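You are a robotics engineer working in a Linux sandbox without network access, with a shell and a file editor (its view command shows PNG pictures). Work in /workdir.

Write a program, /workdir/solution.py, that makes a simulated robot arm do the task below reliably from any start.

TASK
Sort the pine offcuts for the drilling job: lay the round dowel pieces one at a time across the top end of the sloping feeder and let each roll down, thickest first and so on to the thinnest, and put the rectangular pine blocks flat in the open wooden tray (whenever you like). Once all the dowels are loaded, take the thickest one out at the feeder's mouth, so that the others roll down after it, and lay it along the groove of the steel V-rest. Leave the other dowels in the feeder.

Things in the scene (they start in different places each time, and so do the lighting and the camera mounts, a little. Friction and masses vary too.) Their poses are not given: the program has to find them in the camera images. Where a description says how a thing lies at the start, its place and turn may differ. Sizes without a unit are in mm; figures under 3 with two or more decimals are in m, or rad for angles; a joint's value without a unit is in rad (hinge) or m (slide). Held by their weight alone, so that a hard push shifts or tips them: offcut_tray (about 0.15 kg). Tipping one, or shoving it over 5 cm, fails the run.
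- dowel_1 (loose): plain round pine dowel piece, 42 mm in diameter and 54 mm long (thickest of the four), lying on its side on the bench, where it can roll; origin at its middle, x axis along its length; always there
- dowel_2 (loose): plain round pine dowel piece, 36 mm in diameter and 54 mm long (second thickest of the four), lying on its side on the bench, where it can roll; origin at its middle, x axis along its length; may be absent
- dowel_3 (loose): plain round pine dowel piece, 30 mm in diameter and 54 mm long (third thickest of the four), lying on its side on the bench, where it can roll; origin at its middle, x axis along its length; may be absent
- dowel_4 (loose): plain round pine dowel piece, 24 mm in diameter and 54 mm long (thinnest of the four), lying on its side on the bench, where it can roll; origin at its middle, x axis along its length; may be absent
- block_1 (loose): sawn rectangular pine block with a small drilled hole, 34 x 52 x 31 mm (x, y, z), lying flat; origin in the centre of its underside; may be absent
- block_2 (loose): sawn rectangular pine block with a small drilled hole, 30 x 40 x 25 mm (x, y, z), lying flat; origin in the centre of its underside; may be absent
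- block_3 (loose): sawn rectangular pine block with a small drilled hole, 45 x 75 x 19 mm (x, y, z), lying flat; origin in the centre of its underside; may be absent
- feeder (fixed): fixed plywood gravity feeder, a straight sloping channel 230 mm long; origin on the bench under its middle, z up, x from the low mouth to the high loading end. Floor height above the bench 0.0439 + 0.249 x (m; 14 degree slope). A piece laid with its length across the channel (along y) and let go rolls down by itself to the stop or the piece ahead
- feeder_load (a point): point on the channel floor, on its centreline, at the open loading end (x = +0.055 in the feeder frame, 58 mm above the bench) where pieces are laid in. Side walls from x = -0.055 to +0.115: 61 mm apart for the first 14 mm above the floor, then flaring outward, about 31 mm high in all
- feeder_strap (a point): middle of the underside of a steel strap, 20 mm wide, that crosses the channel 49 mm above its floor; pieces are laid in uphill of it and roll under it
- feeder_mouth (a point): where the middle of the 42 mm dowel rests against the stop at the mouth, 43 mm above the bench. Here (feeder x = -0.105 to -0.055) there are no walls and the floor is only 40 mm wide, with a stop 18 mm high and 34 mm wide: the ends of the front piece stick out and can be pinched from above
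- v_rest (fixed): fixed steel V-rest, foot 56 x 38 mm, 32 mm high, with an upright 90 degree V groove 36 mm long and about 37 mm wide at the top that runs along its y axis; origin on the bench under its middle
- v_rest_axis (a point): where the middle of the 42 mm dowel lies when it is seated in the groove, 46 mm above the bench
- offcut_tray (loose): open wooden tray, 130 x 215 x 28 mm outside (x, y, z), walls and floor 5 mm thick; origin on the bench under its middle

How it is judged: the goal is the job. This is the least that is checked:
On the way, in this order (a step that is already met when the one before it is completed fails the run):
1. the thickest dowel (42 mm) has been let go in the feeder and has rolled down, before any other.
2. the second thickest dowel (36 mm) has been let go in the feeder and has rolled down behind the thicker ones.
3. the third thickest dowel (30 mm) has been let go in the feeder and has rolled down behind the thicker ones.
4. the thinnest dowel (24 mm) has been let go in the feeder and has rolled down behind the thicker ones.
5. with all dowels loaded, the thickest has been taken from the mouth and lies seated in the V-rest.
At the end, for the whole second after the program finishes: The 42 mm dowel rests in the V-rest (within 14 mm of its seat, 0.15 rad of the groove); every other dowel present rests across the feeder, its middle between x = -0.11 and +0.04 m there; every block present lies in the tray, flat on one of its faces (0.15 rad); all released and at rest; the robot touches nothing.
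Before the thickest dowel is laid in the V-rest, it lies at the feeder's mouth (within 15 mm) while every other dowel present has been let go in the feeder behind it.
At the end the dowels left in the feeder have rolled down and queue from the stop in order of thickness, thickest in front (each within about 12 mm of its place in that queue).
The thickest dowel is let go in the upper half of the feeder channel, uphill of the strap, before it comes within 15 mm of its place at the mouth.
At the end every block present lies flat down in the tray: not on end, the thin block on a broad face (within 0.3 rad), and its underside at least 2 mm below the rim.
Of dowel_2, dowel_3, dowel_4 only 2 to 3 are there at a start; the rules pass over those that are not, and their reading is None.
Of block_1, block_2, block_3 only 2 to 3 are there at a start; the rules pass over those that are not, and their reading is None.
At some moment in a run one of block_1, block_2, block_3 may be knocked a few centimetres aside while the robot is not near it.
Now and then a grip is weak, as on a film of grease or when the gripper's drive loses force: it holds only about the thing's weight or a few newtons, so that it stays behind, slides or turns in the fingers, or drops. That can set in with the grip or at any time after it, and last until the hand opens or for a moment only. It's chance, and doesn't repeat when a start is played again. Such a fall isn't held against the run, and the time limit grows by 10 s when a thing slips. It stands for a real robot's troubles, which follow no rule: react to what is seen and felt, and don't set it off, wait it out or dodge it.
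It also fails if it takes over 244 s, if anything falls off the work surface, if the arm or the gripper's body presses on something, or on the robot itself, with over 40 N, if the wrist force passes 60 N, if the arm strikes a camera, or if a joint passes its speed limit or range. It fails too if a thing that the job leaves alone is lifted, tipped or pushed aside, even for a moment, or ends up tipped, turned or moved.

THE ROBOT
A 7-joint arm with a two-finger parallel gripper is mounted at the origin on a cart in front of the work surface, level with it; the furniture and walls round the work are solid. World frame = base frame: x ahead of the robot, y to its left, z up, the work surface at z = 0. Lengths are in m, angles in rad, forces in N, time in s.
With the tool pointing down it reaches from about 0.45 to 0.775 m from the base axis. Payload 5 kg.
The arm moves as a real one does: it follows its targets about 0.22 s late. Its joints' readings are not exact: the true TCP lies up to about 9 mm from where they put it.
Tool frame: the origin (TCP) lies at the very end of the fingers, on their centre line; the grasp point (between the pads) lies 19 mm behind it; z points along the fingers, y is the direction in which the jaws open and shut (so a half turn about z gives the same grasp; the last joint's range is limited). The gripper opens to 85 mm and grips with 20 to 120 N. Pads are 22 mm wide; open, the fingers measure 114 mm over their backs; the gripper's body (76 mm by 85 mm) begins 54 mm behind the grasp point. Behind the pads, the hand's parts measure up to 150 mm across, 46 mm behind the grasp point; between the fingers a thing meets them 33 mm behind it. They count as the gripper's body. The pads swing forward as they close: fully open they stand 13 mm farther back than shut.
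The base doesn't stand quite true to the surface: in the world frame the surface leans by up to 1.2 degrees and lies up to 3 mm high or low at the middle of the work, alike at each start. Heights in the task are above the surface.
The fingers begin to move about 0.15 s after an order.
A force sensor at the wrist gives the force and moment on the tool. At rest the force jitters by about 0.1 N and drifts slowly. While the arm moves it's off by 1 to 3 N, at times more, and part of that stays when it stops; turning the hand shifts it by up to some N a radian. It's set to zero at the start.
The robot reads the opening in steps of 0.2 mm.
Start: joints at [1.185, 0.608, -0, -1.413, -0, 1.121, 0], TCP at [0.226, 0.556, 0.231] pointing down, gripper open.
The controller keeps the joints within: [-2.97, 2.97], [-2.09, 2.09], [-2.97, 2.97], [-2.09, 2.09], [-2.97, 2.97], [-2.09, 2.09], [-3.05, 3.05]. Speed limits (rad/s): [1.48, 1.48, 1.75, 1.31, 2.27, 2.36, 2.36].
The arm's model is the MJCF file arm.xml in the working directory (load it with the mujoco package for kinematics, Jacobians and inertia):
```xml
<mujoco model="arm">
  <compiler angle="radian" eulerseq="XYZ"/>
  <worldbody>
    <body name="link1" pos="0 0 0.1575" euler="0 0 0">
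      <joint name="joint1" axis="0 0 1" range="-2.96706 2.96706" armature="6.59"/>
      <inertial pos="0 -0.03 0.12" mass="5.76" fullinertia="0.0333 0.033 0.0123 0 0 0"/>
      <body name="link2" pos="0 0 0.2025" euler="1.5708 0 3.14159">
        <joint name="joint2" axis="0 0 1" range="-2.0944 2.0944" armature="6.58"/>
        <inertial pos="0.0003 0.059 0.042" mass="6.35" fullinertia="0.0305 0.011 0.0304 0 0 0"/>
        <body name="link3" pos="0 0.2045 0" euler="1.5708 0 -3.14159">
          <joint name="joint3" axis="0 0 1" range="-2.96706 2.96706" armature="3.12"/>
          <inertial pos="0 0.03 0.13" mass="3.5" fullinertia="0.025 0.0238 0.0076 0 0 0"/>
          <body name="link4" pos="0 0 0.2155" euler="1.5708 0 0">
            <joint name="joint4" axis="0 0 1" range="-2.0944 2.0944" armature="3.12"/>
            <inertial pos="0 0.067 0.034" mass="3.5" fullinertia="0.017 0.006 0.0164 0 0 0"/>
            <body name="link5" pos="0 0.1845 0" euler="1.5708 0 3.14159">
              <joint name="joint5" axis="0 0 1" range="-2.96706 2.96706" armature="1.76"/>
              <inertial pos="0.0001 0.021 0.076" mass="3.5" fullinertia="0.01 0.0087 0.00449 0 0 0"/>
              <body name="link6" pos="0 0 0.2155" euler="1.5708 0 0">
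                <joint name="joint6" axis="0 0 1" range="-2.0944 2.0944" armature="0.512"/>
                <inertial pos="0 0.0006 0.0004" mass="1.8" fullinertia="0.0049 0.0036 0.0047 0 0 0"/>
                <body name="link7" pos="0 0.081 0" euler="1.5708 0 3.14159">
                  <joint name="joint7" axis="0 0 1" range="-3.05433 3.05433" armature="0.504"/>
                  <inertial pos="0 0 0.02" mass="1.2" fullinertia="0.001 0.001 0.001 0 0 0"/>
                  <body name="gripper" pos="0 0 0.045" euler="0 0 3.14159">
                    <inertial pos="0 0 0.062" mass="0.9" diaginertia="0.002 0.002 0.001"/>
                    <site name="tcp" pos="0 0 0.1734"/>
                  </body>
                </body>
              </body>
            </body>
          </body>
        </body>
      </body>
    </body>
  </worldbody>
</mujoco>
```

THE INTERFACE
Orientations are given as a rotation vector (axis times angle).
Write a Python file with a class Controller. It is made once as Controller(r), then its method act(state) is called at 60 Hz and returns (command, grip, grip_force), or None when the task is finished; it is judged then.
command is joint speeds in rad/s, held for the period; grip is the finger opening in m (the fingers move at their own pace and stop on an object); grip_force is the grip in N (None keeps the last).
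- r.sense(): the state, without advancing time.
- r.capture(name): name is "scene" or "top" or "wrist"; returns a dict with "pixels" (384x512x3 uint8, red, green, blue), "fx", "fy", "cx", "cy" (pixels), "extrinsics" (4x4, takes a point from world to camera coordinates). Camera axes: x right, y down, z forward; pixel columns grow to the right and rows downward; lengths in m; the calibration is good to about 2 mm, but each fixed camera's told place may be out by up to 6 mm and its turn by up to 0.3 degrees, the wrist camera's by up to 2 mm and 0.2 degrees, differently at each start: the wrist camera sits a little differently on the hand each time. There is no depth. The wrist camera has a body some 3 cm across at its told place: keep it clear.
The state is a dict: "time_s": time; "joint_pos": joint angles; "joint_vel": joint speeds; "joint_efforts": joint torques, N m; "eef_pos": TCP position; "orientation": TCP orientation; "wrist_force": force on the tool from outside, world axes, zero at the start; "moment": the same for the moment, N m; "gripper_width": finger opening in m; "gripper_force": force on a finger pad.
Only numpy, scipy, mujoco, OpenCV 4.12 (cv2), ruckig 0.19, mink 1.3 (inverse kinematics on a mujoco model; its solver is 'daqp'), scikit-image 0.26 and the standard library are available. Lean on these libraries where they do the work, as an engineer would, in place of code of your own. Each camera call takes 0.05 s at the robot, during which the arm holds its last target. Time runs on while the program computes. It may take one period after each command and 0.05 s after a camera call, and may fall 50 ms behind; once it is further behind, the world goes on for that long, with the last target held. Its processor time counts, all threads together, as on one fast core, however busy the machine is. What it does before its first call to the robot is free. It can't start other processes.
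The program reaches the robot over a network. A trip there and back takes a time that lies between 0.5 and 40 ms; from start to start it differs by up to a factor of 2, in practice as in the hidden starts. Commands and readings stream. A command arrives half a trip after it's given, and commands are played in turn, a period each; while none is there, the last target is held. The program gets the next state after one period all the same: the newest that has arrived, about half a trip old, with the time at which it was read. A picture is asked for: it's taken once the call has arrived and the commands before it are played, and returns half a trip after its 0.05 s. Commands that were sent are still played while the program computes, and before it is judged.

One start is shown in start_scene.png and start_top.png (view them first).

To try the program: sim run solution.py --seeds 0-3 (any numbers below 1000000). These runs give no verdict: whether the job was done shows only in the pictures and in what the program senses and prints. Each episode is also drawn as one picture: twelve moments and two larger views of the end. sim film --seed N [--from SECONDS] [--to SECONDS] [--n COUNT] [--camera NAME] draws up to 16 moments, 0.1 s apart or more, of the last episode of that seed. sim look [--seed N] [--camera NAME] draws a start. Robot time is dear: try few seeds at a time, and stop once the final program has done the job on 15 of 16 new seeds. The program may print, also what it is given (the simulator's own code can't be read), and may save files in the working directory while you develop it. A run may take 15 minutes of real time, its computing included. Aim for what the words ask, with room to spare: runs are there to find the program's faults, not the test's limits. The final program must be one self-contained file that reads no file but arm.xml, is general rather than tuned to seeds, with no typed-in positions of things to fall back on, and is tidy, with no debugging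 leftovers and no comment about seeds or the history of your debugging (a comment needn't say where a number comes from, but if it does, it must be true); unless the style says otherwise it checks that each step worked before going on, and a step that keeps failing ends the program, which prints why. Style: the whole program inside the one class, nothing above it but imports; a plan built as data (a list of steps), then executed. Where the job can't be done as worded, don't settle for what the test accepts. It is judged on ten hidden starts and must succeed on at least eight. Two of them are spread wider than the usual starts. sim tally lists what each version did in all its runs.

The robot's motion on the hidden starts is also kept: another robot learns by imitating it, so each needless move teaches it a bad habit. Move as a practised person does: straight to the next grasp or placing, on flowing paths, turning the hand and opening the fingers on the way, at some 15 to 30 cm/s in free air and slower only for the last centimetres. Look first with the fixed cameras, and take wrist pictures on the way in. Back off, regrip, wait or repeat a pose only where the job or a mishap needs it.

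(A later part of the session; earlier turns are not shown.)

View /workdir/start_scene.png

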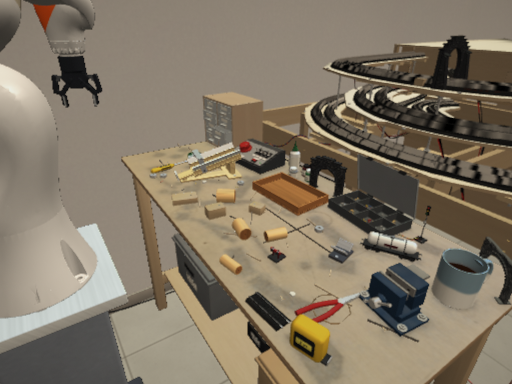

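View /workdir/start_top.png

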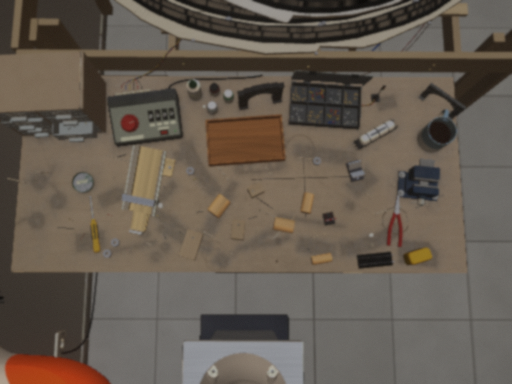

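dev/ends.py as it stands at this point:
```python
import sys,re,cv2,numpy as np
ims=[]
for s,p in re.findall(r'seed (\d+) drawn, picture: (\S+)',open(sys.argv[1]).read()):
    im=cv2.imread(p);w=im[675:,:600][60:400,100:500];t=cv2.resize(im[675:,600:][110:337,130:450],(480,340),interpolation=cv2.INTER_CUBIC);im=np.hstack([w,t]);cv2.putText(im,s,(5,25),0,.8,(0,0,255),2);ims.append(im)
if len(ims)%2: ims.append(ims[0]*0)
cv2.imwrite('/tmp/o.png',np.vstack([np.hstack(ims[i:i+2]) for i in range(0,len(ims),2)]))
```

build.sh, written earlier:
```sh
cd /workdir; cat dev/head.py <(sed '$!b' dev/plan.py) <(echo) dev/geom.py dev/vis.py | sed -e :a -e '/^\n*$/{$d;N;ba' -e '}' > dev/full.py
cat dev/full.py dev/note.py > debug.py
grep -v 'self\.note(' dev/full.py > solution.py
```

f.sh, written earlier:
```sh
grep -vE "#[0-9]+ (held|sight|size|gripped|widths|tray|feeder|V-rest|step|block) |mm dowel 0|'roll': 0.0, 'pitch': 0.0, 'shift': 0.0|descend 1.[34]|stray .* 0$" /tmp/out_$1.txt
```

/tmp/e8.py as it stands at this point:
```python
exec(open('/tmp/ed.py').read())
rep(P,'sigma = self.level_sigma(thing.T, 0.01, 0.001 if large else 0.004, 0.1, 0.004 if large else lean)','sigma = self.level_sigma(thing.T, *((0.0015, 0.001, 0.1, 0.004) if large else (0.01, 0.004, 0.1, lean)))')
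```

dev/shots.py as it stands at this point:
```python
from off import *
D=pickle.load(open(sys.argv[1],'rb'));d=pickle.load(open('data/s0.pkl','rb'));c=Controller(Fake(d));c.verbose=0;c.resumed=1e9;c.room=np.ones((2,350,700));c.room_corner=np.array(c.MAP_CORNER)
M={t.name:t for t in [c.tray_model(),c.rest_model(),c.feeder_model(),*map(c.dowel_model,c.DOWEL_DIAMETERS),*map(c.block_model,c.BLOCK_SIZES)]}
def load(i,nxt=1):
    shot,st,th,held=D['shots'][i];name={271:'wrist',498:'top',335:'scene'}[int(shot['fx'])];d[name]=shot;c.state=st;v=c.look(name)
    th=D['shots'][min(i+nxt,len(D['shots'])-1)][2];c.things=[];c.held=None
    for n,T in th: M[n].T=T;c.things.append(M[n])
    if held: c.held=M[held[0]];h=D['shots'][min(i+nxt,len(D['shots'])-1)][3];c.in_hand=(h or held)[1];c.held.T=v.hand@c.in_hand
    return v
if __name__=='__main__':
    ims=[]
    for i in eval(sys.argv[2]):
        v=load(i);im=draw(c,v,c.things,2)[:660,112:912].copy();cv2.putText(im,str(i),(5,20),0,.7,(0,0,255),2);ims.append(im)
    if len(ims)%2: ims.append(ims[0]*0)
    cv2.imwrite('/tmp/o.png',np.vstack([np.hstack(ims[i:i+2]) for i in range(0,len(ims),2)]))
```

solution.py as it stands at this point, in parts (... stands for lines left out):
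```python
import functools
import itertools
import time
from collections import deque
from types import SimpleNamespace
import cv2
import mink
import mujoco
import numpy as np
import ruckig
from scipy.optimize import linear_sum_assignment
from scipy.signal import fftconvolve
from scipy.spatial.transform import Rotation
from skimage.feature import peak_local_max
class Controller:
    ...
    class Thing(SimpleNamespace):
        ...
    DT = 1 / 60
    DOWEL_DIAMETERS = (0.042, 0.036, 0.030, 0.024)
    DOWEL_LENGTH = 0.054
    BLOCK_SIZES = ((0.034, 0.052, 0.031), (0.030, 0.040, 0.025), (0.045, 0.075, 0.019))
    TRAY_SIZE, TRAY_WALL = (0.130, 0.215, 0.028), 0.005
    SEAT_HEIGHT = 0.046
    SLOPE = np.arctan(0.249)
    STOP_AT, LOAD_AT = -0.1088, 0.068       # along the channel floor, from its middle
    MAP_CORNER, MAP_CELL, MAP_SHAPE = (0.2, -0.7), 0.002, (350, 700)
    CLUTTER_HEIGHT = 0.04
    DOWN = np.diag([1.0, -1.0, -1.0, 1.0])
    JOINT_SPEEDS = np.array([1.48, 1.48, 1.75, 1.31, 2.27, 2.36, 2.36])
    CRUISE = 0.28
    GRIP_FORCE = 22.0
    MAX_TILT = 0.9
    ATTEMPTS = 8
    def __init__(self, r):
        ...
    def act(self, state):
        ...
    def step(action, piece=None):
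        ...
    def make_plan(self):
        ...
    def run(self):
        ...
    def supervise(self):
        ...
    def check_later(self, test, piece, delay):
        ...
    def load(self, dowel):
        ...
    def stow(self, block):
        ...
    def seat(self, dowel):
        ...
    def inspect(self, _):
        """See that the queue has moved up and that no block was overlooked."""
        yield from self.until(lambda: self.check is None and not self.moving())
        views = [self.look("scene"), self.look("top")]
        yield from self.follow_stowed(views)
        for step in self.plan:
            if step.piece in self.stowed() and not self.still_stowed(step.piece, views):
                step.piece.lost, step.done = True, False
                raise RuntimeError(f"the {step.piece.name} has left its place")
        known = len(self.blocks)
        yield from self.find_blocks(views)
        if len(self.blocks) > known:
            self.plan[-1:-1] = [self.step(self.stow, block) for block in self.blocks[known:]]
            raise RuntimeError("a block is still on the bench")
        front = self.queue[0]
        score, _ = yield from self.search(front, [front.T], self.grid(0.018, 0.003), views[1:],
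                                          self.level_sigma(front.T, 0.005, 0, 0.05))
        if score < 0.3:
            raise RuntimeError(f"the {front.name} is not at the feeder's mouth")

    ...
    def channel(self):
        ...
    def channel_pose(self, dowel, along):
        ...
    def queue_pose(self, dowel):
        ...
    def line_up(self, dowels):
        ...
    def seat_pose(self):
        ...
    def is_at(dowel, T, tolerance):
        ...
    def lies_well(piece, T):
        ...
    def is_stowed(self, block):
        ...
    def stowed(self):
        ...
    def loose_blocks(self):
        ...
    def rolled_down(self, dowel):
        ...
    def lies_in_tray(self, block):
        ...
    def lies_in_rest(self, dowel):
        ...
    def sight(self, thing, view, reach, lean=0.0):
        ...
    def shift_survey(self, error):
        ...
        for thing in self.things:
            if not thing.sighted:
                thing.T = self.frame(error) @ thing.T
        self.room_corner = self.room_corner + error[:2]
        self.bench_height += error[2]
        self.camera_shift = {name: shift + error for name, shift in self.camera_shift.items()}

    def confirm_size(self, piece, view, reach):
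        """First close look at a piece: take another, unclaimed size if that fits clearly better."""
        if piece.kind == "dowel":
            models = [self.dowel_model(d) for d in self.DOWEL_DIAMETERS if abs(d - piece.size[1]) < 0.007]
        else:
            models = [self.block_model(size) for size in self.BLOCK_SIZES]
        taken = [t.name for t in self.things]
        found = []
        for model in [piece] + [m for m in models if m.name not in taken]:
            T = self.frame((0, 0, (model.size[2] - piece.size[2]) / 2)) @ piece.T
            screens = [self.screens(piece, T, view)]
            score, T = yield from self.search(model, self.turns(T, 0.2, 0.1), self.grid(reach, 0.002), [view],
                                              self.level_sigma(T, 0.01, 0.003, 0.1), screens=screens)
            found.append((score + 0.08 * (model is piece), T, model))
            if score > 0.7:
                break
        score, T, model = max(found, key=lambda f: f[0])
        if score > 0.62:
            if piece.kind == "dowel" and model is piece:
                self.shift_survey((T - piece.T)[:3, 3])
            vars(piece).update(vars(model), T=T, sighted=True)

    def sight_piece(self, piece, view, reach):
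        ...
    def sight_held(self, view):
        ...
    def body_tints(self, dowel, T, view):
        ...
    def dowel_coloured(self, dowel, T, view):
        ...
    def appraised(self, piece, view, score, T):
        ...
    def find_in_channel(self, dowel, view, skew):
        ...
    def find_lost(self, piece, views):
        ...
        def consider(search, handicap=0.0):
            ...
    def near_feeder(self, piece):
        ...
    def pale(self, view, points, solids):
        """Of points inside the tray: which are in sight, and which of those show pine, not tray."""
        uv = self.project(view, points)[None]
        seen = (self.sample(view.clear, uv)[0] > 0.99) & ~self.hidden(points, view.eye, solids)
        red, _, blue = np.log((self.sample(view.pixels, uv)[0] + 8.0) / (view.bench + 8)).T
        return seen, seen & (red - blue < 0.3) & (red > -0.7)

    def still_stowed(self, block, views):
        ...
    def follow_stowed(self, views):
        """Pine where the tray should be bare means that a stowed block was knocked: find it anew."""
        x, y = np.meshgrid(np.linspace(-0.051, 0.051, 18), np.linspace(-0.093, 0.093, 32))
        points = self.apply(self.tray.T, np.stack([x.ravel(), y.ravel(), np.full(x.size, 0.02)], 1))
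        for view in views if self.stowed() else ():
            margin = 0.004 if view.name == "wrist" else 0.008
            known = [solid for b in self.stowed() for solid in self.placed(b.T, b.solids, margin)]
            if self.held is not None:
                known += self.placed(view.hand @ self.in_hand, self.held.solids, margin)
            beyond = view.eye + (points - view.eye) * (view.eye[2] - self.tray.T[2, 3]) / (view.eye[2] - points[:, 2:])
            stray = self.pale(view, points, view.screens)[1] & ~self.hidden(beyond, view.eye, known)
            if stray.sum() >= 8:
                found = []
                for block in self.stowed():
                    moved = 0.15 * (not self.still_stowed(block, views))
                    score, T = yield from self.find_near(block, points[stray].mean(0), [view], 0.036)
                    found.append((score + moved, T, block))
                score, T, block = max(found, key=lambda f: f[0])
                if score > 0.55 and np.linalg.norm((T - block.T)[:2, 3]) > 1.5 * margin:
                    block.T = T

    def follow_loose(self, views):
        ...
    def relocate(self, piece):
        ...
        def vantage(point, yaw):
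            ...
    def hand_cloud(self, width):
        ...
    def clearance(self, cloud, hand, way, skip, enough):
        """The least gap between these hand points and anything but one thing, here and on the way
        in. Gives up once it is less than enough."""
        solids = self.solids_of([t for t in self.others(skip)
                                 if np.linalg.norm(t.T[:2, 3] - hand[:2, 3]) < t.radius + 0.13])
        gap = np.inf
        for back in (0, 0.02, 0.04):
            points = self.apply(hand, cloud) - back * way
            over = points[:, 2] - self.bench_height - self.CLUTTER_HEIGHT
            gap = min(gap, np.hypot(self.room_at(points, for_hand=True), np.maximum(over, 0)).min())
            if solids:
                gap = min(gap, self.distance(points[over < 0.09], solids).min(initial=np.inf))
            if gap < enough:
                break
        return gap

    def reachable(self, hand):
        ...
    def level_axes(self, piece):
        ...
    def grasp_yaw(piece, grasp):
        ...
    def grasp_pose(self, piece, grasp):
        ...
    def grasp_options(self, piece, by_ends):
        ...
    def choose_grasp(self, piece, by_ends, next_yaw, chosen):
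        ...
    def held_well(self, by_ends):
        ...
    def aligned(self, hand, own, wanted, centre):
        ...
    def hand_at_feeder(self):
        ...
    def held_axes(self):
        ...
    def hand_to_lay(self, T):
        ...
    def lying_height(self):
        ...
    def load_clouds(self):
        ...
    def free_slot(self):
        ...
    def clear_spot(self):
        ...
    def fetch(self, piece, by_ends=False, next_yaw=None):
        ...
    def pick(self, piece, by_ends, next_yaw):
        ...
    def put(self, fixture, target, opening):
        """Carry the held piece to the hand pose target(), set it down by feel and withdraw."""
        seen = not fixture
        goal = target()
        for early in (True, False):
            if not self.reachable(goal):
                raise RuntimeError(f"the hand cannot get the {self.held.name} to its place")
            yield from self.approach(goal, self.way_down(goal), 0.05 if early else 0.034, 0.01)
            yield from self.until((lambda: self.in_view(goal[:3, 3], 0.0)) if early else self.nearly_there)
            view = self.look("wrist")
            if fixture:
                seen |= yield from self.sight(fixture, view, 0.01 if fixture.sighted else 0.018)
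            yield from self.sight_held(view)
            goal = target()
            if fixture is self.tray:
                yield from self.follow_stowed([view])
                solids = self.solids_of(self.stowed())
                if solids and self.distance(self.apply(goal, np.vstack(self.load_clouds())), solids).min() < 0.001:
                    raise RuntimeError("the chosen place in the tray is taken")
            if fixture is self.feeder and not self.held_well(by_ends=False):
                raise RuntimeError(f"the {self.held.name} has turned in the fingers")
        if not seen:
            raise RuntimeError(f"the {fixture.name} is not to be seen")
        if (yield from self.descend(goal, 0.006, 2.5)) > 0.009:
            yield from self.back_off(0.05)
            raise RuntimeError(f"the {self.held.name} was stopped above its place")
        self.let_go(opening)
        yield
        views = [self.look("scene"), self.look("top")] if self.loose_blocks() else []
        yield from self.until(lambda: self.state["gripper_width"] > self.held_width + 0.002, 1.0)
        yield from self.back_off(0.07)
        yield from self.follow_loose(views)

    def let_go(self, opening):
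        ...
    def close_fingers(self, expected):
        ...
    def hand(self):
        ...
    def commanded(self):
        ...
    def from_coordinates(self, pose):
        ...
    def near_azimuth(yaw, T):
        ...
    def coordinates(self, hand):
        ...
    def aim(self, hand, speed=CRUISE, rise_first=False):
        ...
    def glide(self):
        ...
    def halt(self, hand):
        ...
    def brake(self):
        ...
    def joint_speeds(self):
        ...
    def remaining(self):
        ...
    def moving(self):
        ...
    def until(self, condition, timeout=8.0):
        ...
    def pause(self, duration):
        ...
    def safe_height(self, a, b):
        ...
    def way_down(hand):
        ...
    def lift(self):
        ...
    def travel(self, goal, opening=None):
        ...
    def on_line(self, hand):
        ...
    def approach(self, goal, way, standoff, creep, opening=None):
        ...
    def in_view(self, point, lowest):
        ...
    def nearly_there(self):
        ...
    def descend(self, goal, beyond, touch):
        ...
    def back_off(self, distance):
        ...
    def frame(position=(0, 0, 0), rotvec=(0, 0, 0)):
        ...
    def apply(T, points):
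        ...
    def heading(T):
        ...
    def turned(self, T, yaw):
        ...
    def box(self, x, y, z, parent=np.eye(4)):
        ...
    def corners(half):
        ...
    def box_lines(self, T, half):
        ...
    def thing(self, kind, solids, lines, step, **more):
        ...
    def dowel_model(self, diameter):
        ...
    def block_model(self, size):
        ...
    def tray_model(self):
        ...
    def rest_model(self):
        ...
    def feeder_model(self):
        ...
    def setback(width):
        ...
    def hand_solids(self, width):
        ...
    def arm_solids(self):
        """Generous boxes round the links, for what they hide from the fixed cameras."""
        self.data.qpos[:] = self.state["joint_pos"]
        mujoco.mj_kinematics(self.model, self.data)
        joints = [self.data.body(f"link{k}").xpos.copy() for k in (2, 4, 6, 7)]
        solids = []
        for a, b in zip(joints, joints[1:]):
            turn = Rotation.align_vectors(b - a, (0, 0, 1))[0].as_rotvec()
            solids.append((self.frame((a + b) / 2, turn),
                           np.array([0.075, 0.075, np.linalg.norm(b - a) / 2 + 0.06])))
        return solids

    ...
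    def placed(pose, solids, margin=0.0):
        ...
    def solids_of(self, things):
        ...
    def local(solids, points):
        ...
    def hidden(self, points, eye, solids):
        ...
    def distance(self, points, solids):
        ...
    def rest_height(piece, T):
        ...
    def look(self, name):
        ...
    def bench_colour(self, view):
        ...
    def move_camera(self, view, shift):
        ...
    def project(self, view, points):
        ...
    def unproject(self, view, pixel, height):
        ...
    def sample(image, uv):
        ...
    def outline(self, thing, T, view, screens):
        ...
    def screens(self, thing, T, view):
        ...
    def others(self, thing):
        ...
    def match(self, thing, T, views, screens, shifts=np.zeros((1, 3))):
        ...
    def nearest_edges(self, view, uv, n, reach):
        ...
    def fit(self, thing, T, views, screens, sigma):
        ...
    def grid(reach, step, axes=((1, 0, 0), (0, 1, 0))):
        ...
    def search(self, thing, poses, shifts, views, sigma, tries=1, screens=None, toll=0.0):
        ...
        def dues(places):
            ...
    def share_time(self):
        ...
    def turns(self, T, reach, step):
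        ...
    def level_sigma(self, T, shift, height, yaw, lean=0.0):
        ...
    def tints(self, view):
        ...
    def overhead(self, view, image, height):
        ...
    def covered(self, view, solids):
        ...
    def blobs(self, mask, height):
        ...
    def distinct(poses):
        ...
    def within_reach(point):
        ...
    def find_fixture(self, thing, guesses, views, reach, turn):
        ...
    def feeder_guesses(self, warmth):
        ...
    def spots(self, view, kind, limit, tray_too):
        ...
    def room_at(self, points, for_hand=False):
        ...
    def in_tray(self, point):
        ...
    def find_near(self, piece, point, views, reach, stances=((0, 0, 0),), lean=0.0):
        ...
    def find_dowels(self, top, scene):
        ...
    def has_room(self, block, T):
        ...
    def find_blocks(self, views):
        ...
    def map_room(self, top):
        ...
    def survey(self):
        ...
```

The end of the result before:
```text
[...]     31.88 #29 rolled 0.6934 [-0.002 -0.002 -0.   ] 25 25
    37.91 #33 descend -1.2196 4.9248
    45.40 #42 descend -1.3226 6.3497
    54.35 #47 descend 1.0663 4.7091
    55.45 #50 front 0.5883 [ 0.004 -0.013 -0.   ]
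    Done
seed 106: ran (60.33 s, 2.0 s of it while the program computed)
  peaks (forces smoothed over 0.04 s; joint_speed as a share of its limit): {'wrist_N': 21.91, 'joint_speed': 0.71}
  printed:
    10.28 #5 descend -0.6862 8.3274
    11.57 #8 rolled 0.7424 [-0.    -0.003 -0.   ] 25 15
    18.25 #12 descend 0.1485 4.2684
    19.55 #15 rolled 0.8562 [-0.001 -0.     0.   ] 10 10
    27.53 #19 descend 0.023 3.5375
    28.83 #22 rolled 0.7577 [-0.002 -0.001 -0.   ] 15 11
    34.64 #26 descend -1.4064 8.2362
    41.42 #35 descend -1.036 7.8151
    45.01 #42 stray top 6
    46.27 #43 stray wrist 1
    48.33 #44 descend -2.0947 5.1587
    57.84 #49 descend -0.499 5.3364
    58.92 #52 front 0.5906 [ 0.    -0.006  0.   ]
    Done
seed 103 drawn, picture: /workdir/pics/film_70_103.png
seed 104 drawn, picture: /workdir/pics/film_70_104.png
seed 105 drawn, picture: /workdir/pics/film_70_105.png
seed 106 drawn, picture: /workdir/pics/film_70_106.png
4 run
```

```bash
cd /workdir && cat > /tmp/e18.py <<'E'
exec(open('/tmp/ed.py').read())
rep(P,'''            gap = min(gap, np.hypot(self.room_at(points, for_hand=True), np.maximum(over, 0)).min())
''','''            if skip not in self.queue:
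                gap = min(gap, np.hypot(self.room_at(points, for_hand=True), np.maximum(over, 0)).min())
''')
rep(P,'''        in. Gives up once it is less than enough."""''','''        in. The feeder's mouth stands clear of the clutter. Gives up once the gap is less than enough."""''')
E
python /tmp/e18.py; bash dev/build.sh; export OMP_NUM_THREADS=1; grep -A300 "^seed 103" /tmp/out_103-106.txt | grep -E "^    (3[4-9]|4[0-3])\." | head -24;  grep -A300 "^seed 104" /tmp/out_103-106.txt | grep -E "^    (3[2-9]|4[0-1])\." | head -24; python dev/shots.py data/r103.pkl 30,31,34,35; cp /tmp/o.png /tmp/a.png; python dev/shots.py data/r104.pkl 33,21,34,35; python -c "
import cv2,numpy as np
cv2.imwrite('/tmp/o.png',cv2.resize(np.vstack([cv2.imread(f'/tmp/{x}.png') for x in 'ao']),None,fx=.75,fy=.75,interpolation=cv2.INTER_AREA))"
```

View /tmp/o.png

```text
    34.27 #26 descend -1.2262 3.6527
    34.73 #28 still 40 mm block 2 0.4878
    34.73 #28 step stow 40 mm block
    34.78 #28 grasp {'axis': 1.0, 'turn': 1.571, 'roll': 0.0, 'pitch': 0.0, 'shift': 0.0, 'width': 0.04, 'opening': 0.062} 0.0171
    35.10 #29 sight 52 mm block 0.8516 [-0.226  0.734  0.791] [ 0.671 -0.065  0.023] 0.0607
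    35.95 #30 sight feeder 0.0 [0. 0. 0.] [0.565 0.28  0.004] 0.0143
    35.97 #30 size [0.84] 40 mm block [ 3.624  9.127 -1.258]
    35.98 #30 sight 40 mm block 0.7622 [ 0.044  0.081 -0.365] [0.59  0.161 0.01 ] 0.0278
    36.02 #30 grasp {'axis': 0.0, 'turn': 1.571, 'roll': 0.0, 'pitch': 0.0, 'shift': 0.011, 'width': 0.03, 'opening': 0.052} 0.008
    37.65 #31 sight feeder 0.8237 [-0.402 -0.996 -0.94 ] [0.565 0.279 0.003] 0.0165
    37.65 #31 sight 40 mm block 0.7059 [-0.95  -3.533  0.313] [0.589 0.158 0.011] 0.021
    38.62 #31 descend 4.0691 5.3615
    39.00 #31 gripped 0.0295 21.9412 [0.549 0.408 1.189]
    39.00 #33 stray scene 0
    39.00 #33 stray top 12
    39.13 #33 followed 52 mm block 0.3529 [0.621 0.112 0.023]
    40.72 #34 sight tray 0.7207 [0.008 1.582 0.02 ] [0.682 0.004 0.002] -3.0743
    40.72 #34 held 0.626 [-1.038 -0.    -0.02 ] [-0.032 -0.004 -0.005]
    40.72 #34 stray wrist 0
    40.83 #35 sight tray 0.7303 [ 0.083 -0.02  -0.051] [0.682 0.004 0.002] -3.0738
    40.83 #35 held 0.6602 [-0.274 -0.     0.712] [ 0.    -0.003 -0.004]
    40.83 #35 stray wrist 0
    42.63 #35 descend -3.0577 2.7308
    43.10 #35 step seat 42 mm dowel
    32.52 #26 descend -1.2285 2.8392
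    32.98 #28 still 52 mm block 1 0.1693
    33.02 #28 knocked [0.37, 0.45, 0.59] [0.565 0.008 0.016]
    33.03 #28 still 40 mm block 2 0.5874
    33.03 #28 step stow 52 mm block
    33.08 #28 grasp {'axis': 1.0, 'turn': -1.571, 'roll': 0.0, 'pitch': 0.0, 'shift': 0.0, 'width': 0.052, 'opening': 0.074} 0.008
    33.40 #29 sight 75 mm block 0.8338 [0.025 1.7   1.411] [0.639 0.006 0.018] -0.0053
    34.63 #30 size [0.77] 52 mm block [-2.628 -0.311 -1.782]
    34.65 #30 sight 52 mm block 0.6975 [-0.222  0.014 -0.589] [0.563 0.007 0.014] 0.0071
    34.65 #30 grasp {'axis': 1.0, 'turn': -1.571, 'roll': 0.0, 'pitch': 0.0, 'shift': 0.0, 'width': 0.052, 'opening': 0.074} 0.0121
    35.07 #31 sight 52 mm block 0.6865 [0.024 0.297 0.01 ] [0.563 0.008 0.014] 0.007
    36.13 #31 descend 1.4029 -0.2168
    36.52 #31 gripped 0.0517 22.7985 [-0.754  0.261  5.254]
    36.52 #33 stray scene 0
    36.52 #33 stray top 64
    36.67 #33 followed 75 mm block 0.5013 [ 0.624 -0.127  0.018]
    37.54 #34 sight tray 0.6025 [-1.638  0.636  0.073] [ 0.649 -0.051  0.003] -3.1366
    37.54 #34 held 0.7305 [-0.498  0.    -0.308] [-0.001 -0.01  -0.001]
    37.54 #34 stray wrist 0
    37.99 #35 sight tray 0.5517 [-0.563 -0.378 -0.829] [ 0.649 -0.051  0.002] -3.1377
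    38.01 #35 held 0.7378 [-0.195  0.     0.316] [-0.001  0.005 -0.   ]
    38.01 #35 stray wrist 0
    39.59 #35 descend -1.625 10.4276
    40.06 #37 still 40 mm block 2 0.5077
```

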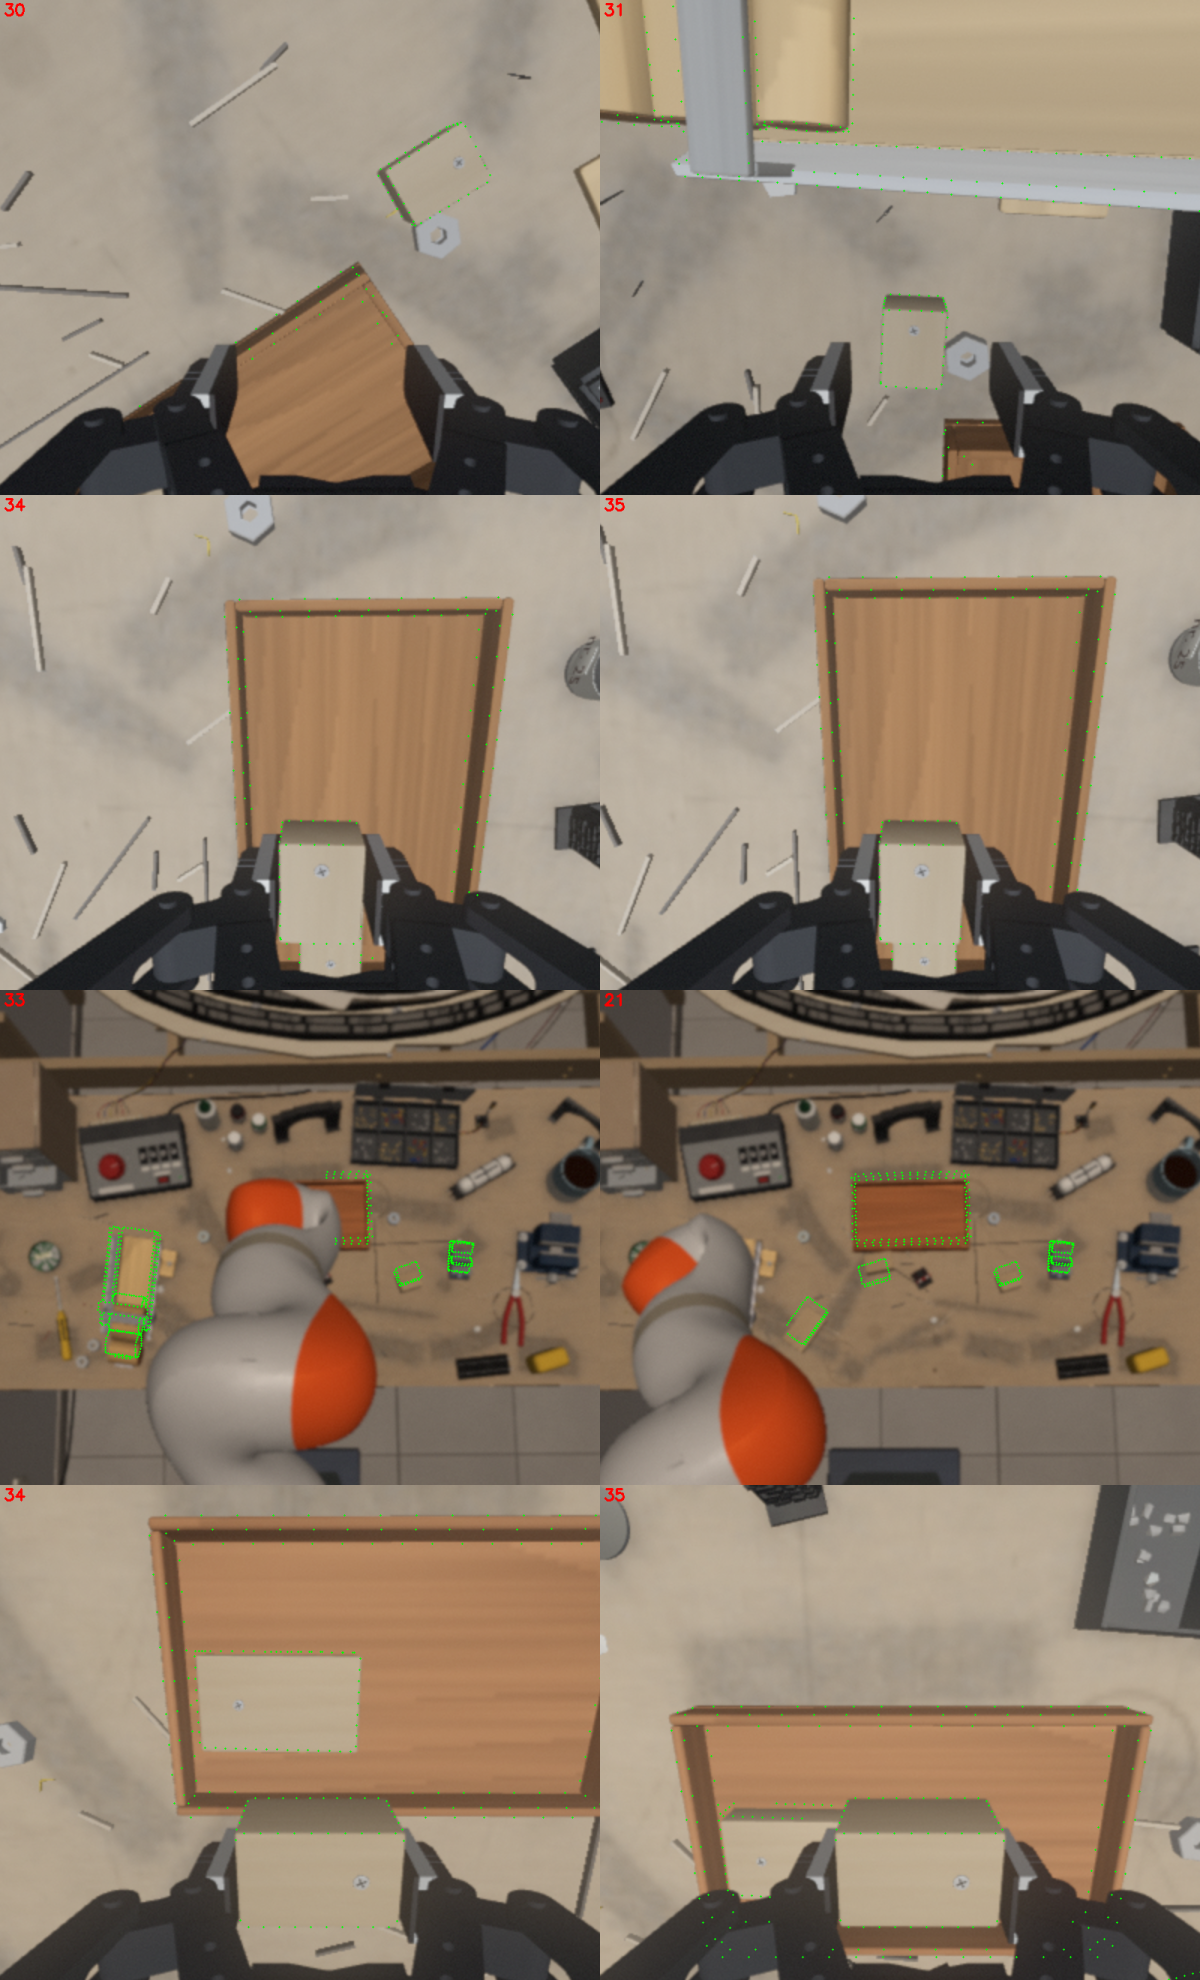

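```bash
cd /workdir && cat > /tmp/e19.py <<'E'
exec(open('/tmp/ed.py').read())
rep(P,'''            if piece.kind == "dowel" and model is piece:
                self.shift_survey((T - piece.T)[:3, 3])
''','''            error = (T - piece.T)[:3, 3]
            if model is piece and (piece.kind == "dowel" or np.linalg.norm(error) < 0.016):
                self.shift_survey(error * (1, 1, piece.kind == "dowel"))
''')
rep(P,'0.01 if fixture.sighted else 0.018)','0.01 if fixture.sighted else 0.022)')
rep(P,'''    def confirm_size(''','''    def register(self, view, fixture):
        """Line a fixed camera up on a fixture, since the arm's own error varies from place to place."""
        score, T = yield from self.search(fixture, [fixture.T], self.grid(0.021, 0.003), [view],
                                          self.level_sigma(fixture.T, 0.01, 0, 0), toll=2)
        self.note("register", view.name, fixture.name, score, (fixture.T - T)[:3, 3])
        if score > 0.35:
            self.move_camera(view, (fixture.T - T)[:3, 3])

    def confirm_size(''')
rep(P,'''        for view in views if self.stowed() else ():
            margin = 0.004 if view.name == "wrist" else 0.008
''','''        for view in views if self.stowed() else ():
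            margin = 0.004 if view.name == "wrist" else 0.008
            if view.name != "wrist":
                yield from self.register(view, self.tray)
''')
rep(P,'''                    found.append((score + moved, T, block))
''','''                    found.append(((score + moved) * self.in_tray(T[:3, 3]), T, block))
''')
rep(P,'seen & (red - blue < 0.3) & (red > -0.7)','seen & (np.abs(red - blue - 0.08) < 0.22) & (red > -0.7)')
rep(P,'''        score, _ = yield from self.search(front, [front.T], self.grid(0.018, 0.003), views[1:],''','''        yield from self.register(views[1], self.feeder)
        score, _ = yield from self.search(front, [front.T], self.grid(0.009, 0.003), views[1:],''')
rep(G,'np.array([0.075, 0.075,','np.array([0.085, 0.085,')
E
python /tmp/e19.py; bash dev/build.sh; export OMP_NUM_THREADS=1; cat > dev/fs.py <<'E'
from shots import *
S=D['shots'];c.state=S[0][1];d['top']=S[0][0];d['scene']=S[1][0];run(c.survey());c.verbose=1
for t in c.things: M[t.name]=t
for i in range(2,len(S)-1):
    if int(S[i][0]['fx'])==335 and int(S[i+1][0]['fx'])==498 and (S[i][3] or i==len(S)-2):
        d['top']=S[i+1][0];v=load(i,0);c.camera_shift['top']=np.array([.008,0,0]);vs=[v,c.look('top')];run(c.follow_stowed(vs));print('  still',[bool(c.still_stowed(b,vs)) for b in c.stowed()])
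E
for s in 103 104 15 106; do echo == $s; python dev/fs.py data/r$s.pkl; done
```

```text
== 103
39.00 #3 register scene tray 0.7328 [ 0.013 -0.009  0.   ]
39.00 #3 stray scene 0
39.00 #3 register top tray 0.5004 [ 0.001 -0.011 -0.   ]
39.00 #3 stray top 0
  still [True]
52.36 #5 register scene tray 0.7172 [ 0.013 -0.007  0.   ]
52.36 #5 stray scene 0
52.36 #5 register top tray 0.4658 [ 0.002 -0.013  0.   ]
52.36 #5 stray top 0
  still [True, True]
== 104
36.52 #3 register scene tray 0.7258 [ 0.018 -0.001  0.   ]
36.52 #3 stray scene 0
36.52 #3 register top tray 0.4831 [ 0.007 -0.    -0.   ]
36.52 #3 stray top 13
36.52 #3 followed 75 mm block 0.4629 [ 0.624 -0.127  0.018]
  still [True]
43.17 #5 register scene tray 0.5864 [ 0.014  0.003 -0.   ]
43.17 #5 stray scene 0
43.17 #5 register top tray 0.495 [ 0.004 -0.003  0.   ]
43.17 #5 stray top 0
  still [True, True]
57.58 #7 register scene tray 0.6954 [ 0.015  0.    -0.   ]
57.58 #7 stray scene 0
57.58 #7 register top tray 0.4712 [ 0.005 -0.003 -0.   ]
57.58 #7 stray top 0
  still [True, True, True]
== 15
35.01 #3 register scene tray 0.5817 [ 0.01   0.006 -0.   ]
35.01 #3 stray scene 0
35.01 #3 register top tray 0.4608 [-0.002 -0.003 -0.   ]
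35.01 #3 stray top 39
35.01 #3 followed 75 mm block 0.8942 [ 0.723 -0.069  0.016]
  still [True]
41.32 #5 register scene tray 0.4903 [0.011 0.002 0.   ]
41.32 #5 stray scene 0
41.32 #5 register top tray 0.5032 [-0.002 -0.005 -0.   ]
41.32 #5 stray top 0
  still [True, True]
54.00 #7 register scene tray 0.7149 [ 0.008  0.002 -0.   ]
54.00 #7 stray scene 0
54.00 #7 register top tray 0.4443 [-0.001 -0.003 -0.   ]
54.00 #7 stray top 0
  still [True, True, True]
== 106
38.06 #3 register scene tray 0.6489 [ 0.011  0.008 -0.   ]
38.06 #3 stray scene 0
38.06 #3 register top tray 0.4553 [ 0.001  0.    -0.   ]
38.06 #3 stray top 0
  still [True]
45.01 #5 register scene tray 0.7062 [ 0.008  0.006 -0.   ]
45.01 #5 stray scene 0
45.01 #5 register top tray 0.4488 [-0.     0.005 -0.   ]
45.01 #5 stray top 2
  still [True, True]
58.92 #7 register scene tray 0.7035 [0.008 0.006 0.   ]
58.92 #7 stray scene 0
58.92 #7 register top tray 0.4033 [ 0.002  0.003 -0.   ]
58.92 #7 stray top 0
  still [True, True, True]
```

```bash
cd /workdir && python - <<'E'
exec(open('/tmp/ed.py').read())
rep(P,'if score > 0.55 and np.linalg.norm((T - block.T)','if score > 0.6 and np.linalg.norm((T - block.T)')
E
bash dev/build.sh; awk 'length>120' solution.py; md5sum solution.py; sim run solution.py --seeds 110-115 2>&1 | tee /tmp/f1.txt | grep -v drawn; python dev/ends.py /tmp/f1.txt
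```

View /tmp/o.png

```text
765078f0acabd21a42bdb11591d1b1ad  solution.py
seed 110: ran (60.32 s, 1.48 s of it while the program computed)
  peaks (forces smoothed over 0.04 s; joint_speed as a share of its limit): {'wrist_N': 22.51, 'joint_speed': 0.73}
  printed:
    13.0 s, load: the 36 mm dowel slipped out
    Done
seed 111: ran (64.66 s, 1.22 s of it while the program computed)
  peaks (forces smoothed over 0.04 s; joint_speed as a share of its limit): {'wrist_N': 26.57, 'joint_speed': 0.68}
  printed:
    12.0 s, load: the 42 mm dowel is not in its place
    Done
seed 112: ran (67.24 s, 1.52 s of it while the program computed)
  peaks (forces smoothed over 0.04 s; joint_speed as a share of its limit): {'wrist_N': 23.78, 'joint_speed': 0.73}
  printed:
    30.6 s, stow: the 75 mm block slipped out
    57.2 s, seat: the 42 mm dowel slipped out
    Done
seed 113: ran (59.97 s, 1.18 s of it while the program computed)
  peaks (forces smoothed over 0.04 s; joint_speed as a share of its limit): {'wrist_N': 27.51, 'joint_speed': 0.75}
  printed:
    Done
seed 114: ran (52.78 s, 1.31 s of it while the program computed)
  peaks (forces smoothed over 0.04 s; joint_speed as a share of its limit): {'wrist_N': 21.57, 'joint_speed': 0.75}
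  printed:
    Done
seed 115: ran (56.23 s, 1.07 s of it while the program computed)
  peaks (forces smoothed over 0.04 s; joint_speed as a share of its limit): {'wrist_N': 23.6, 'joint_speed': 0.73}
  printed:
    Done
6 run
```

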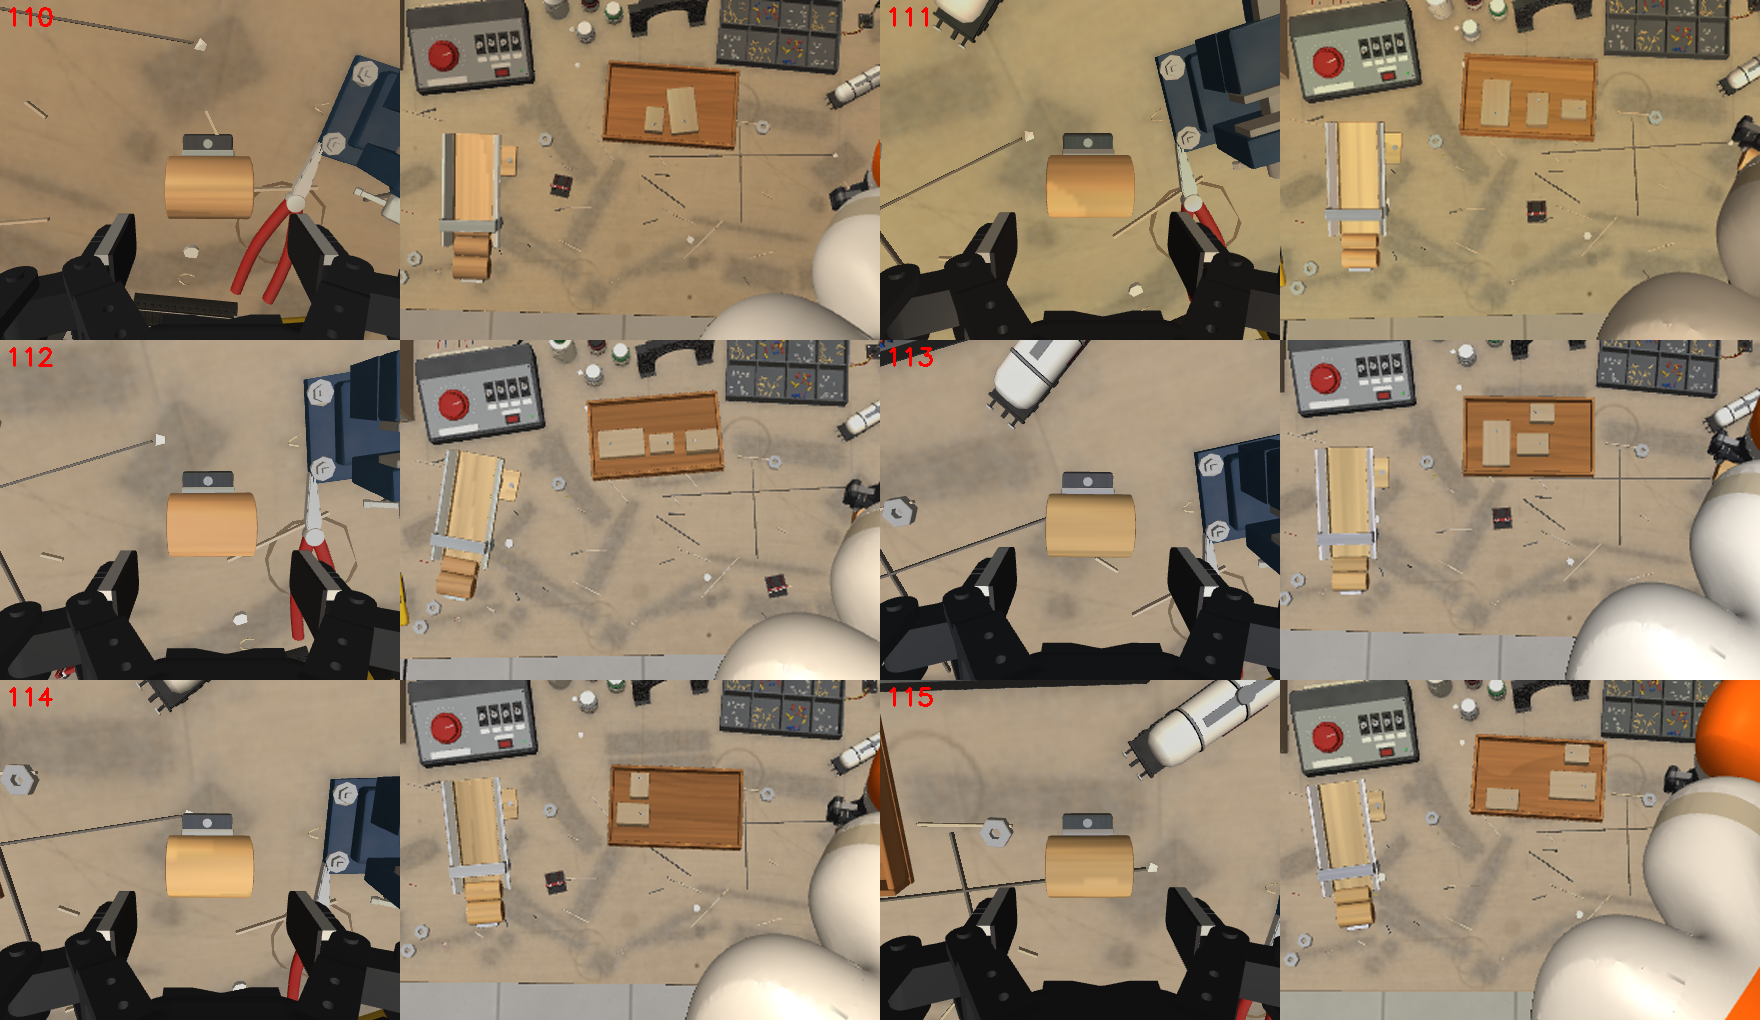

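```bash
cd /workdir && sim film --seed 111 --from 10.6 --to 13.6 --n 12 --camera wrist
```

```text
picture: /workdir/pics/part_3_111.png
```

View /workdir/pics/part_3_111.png

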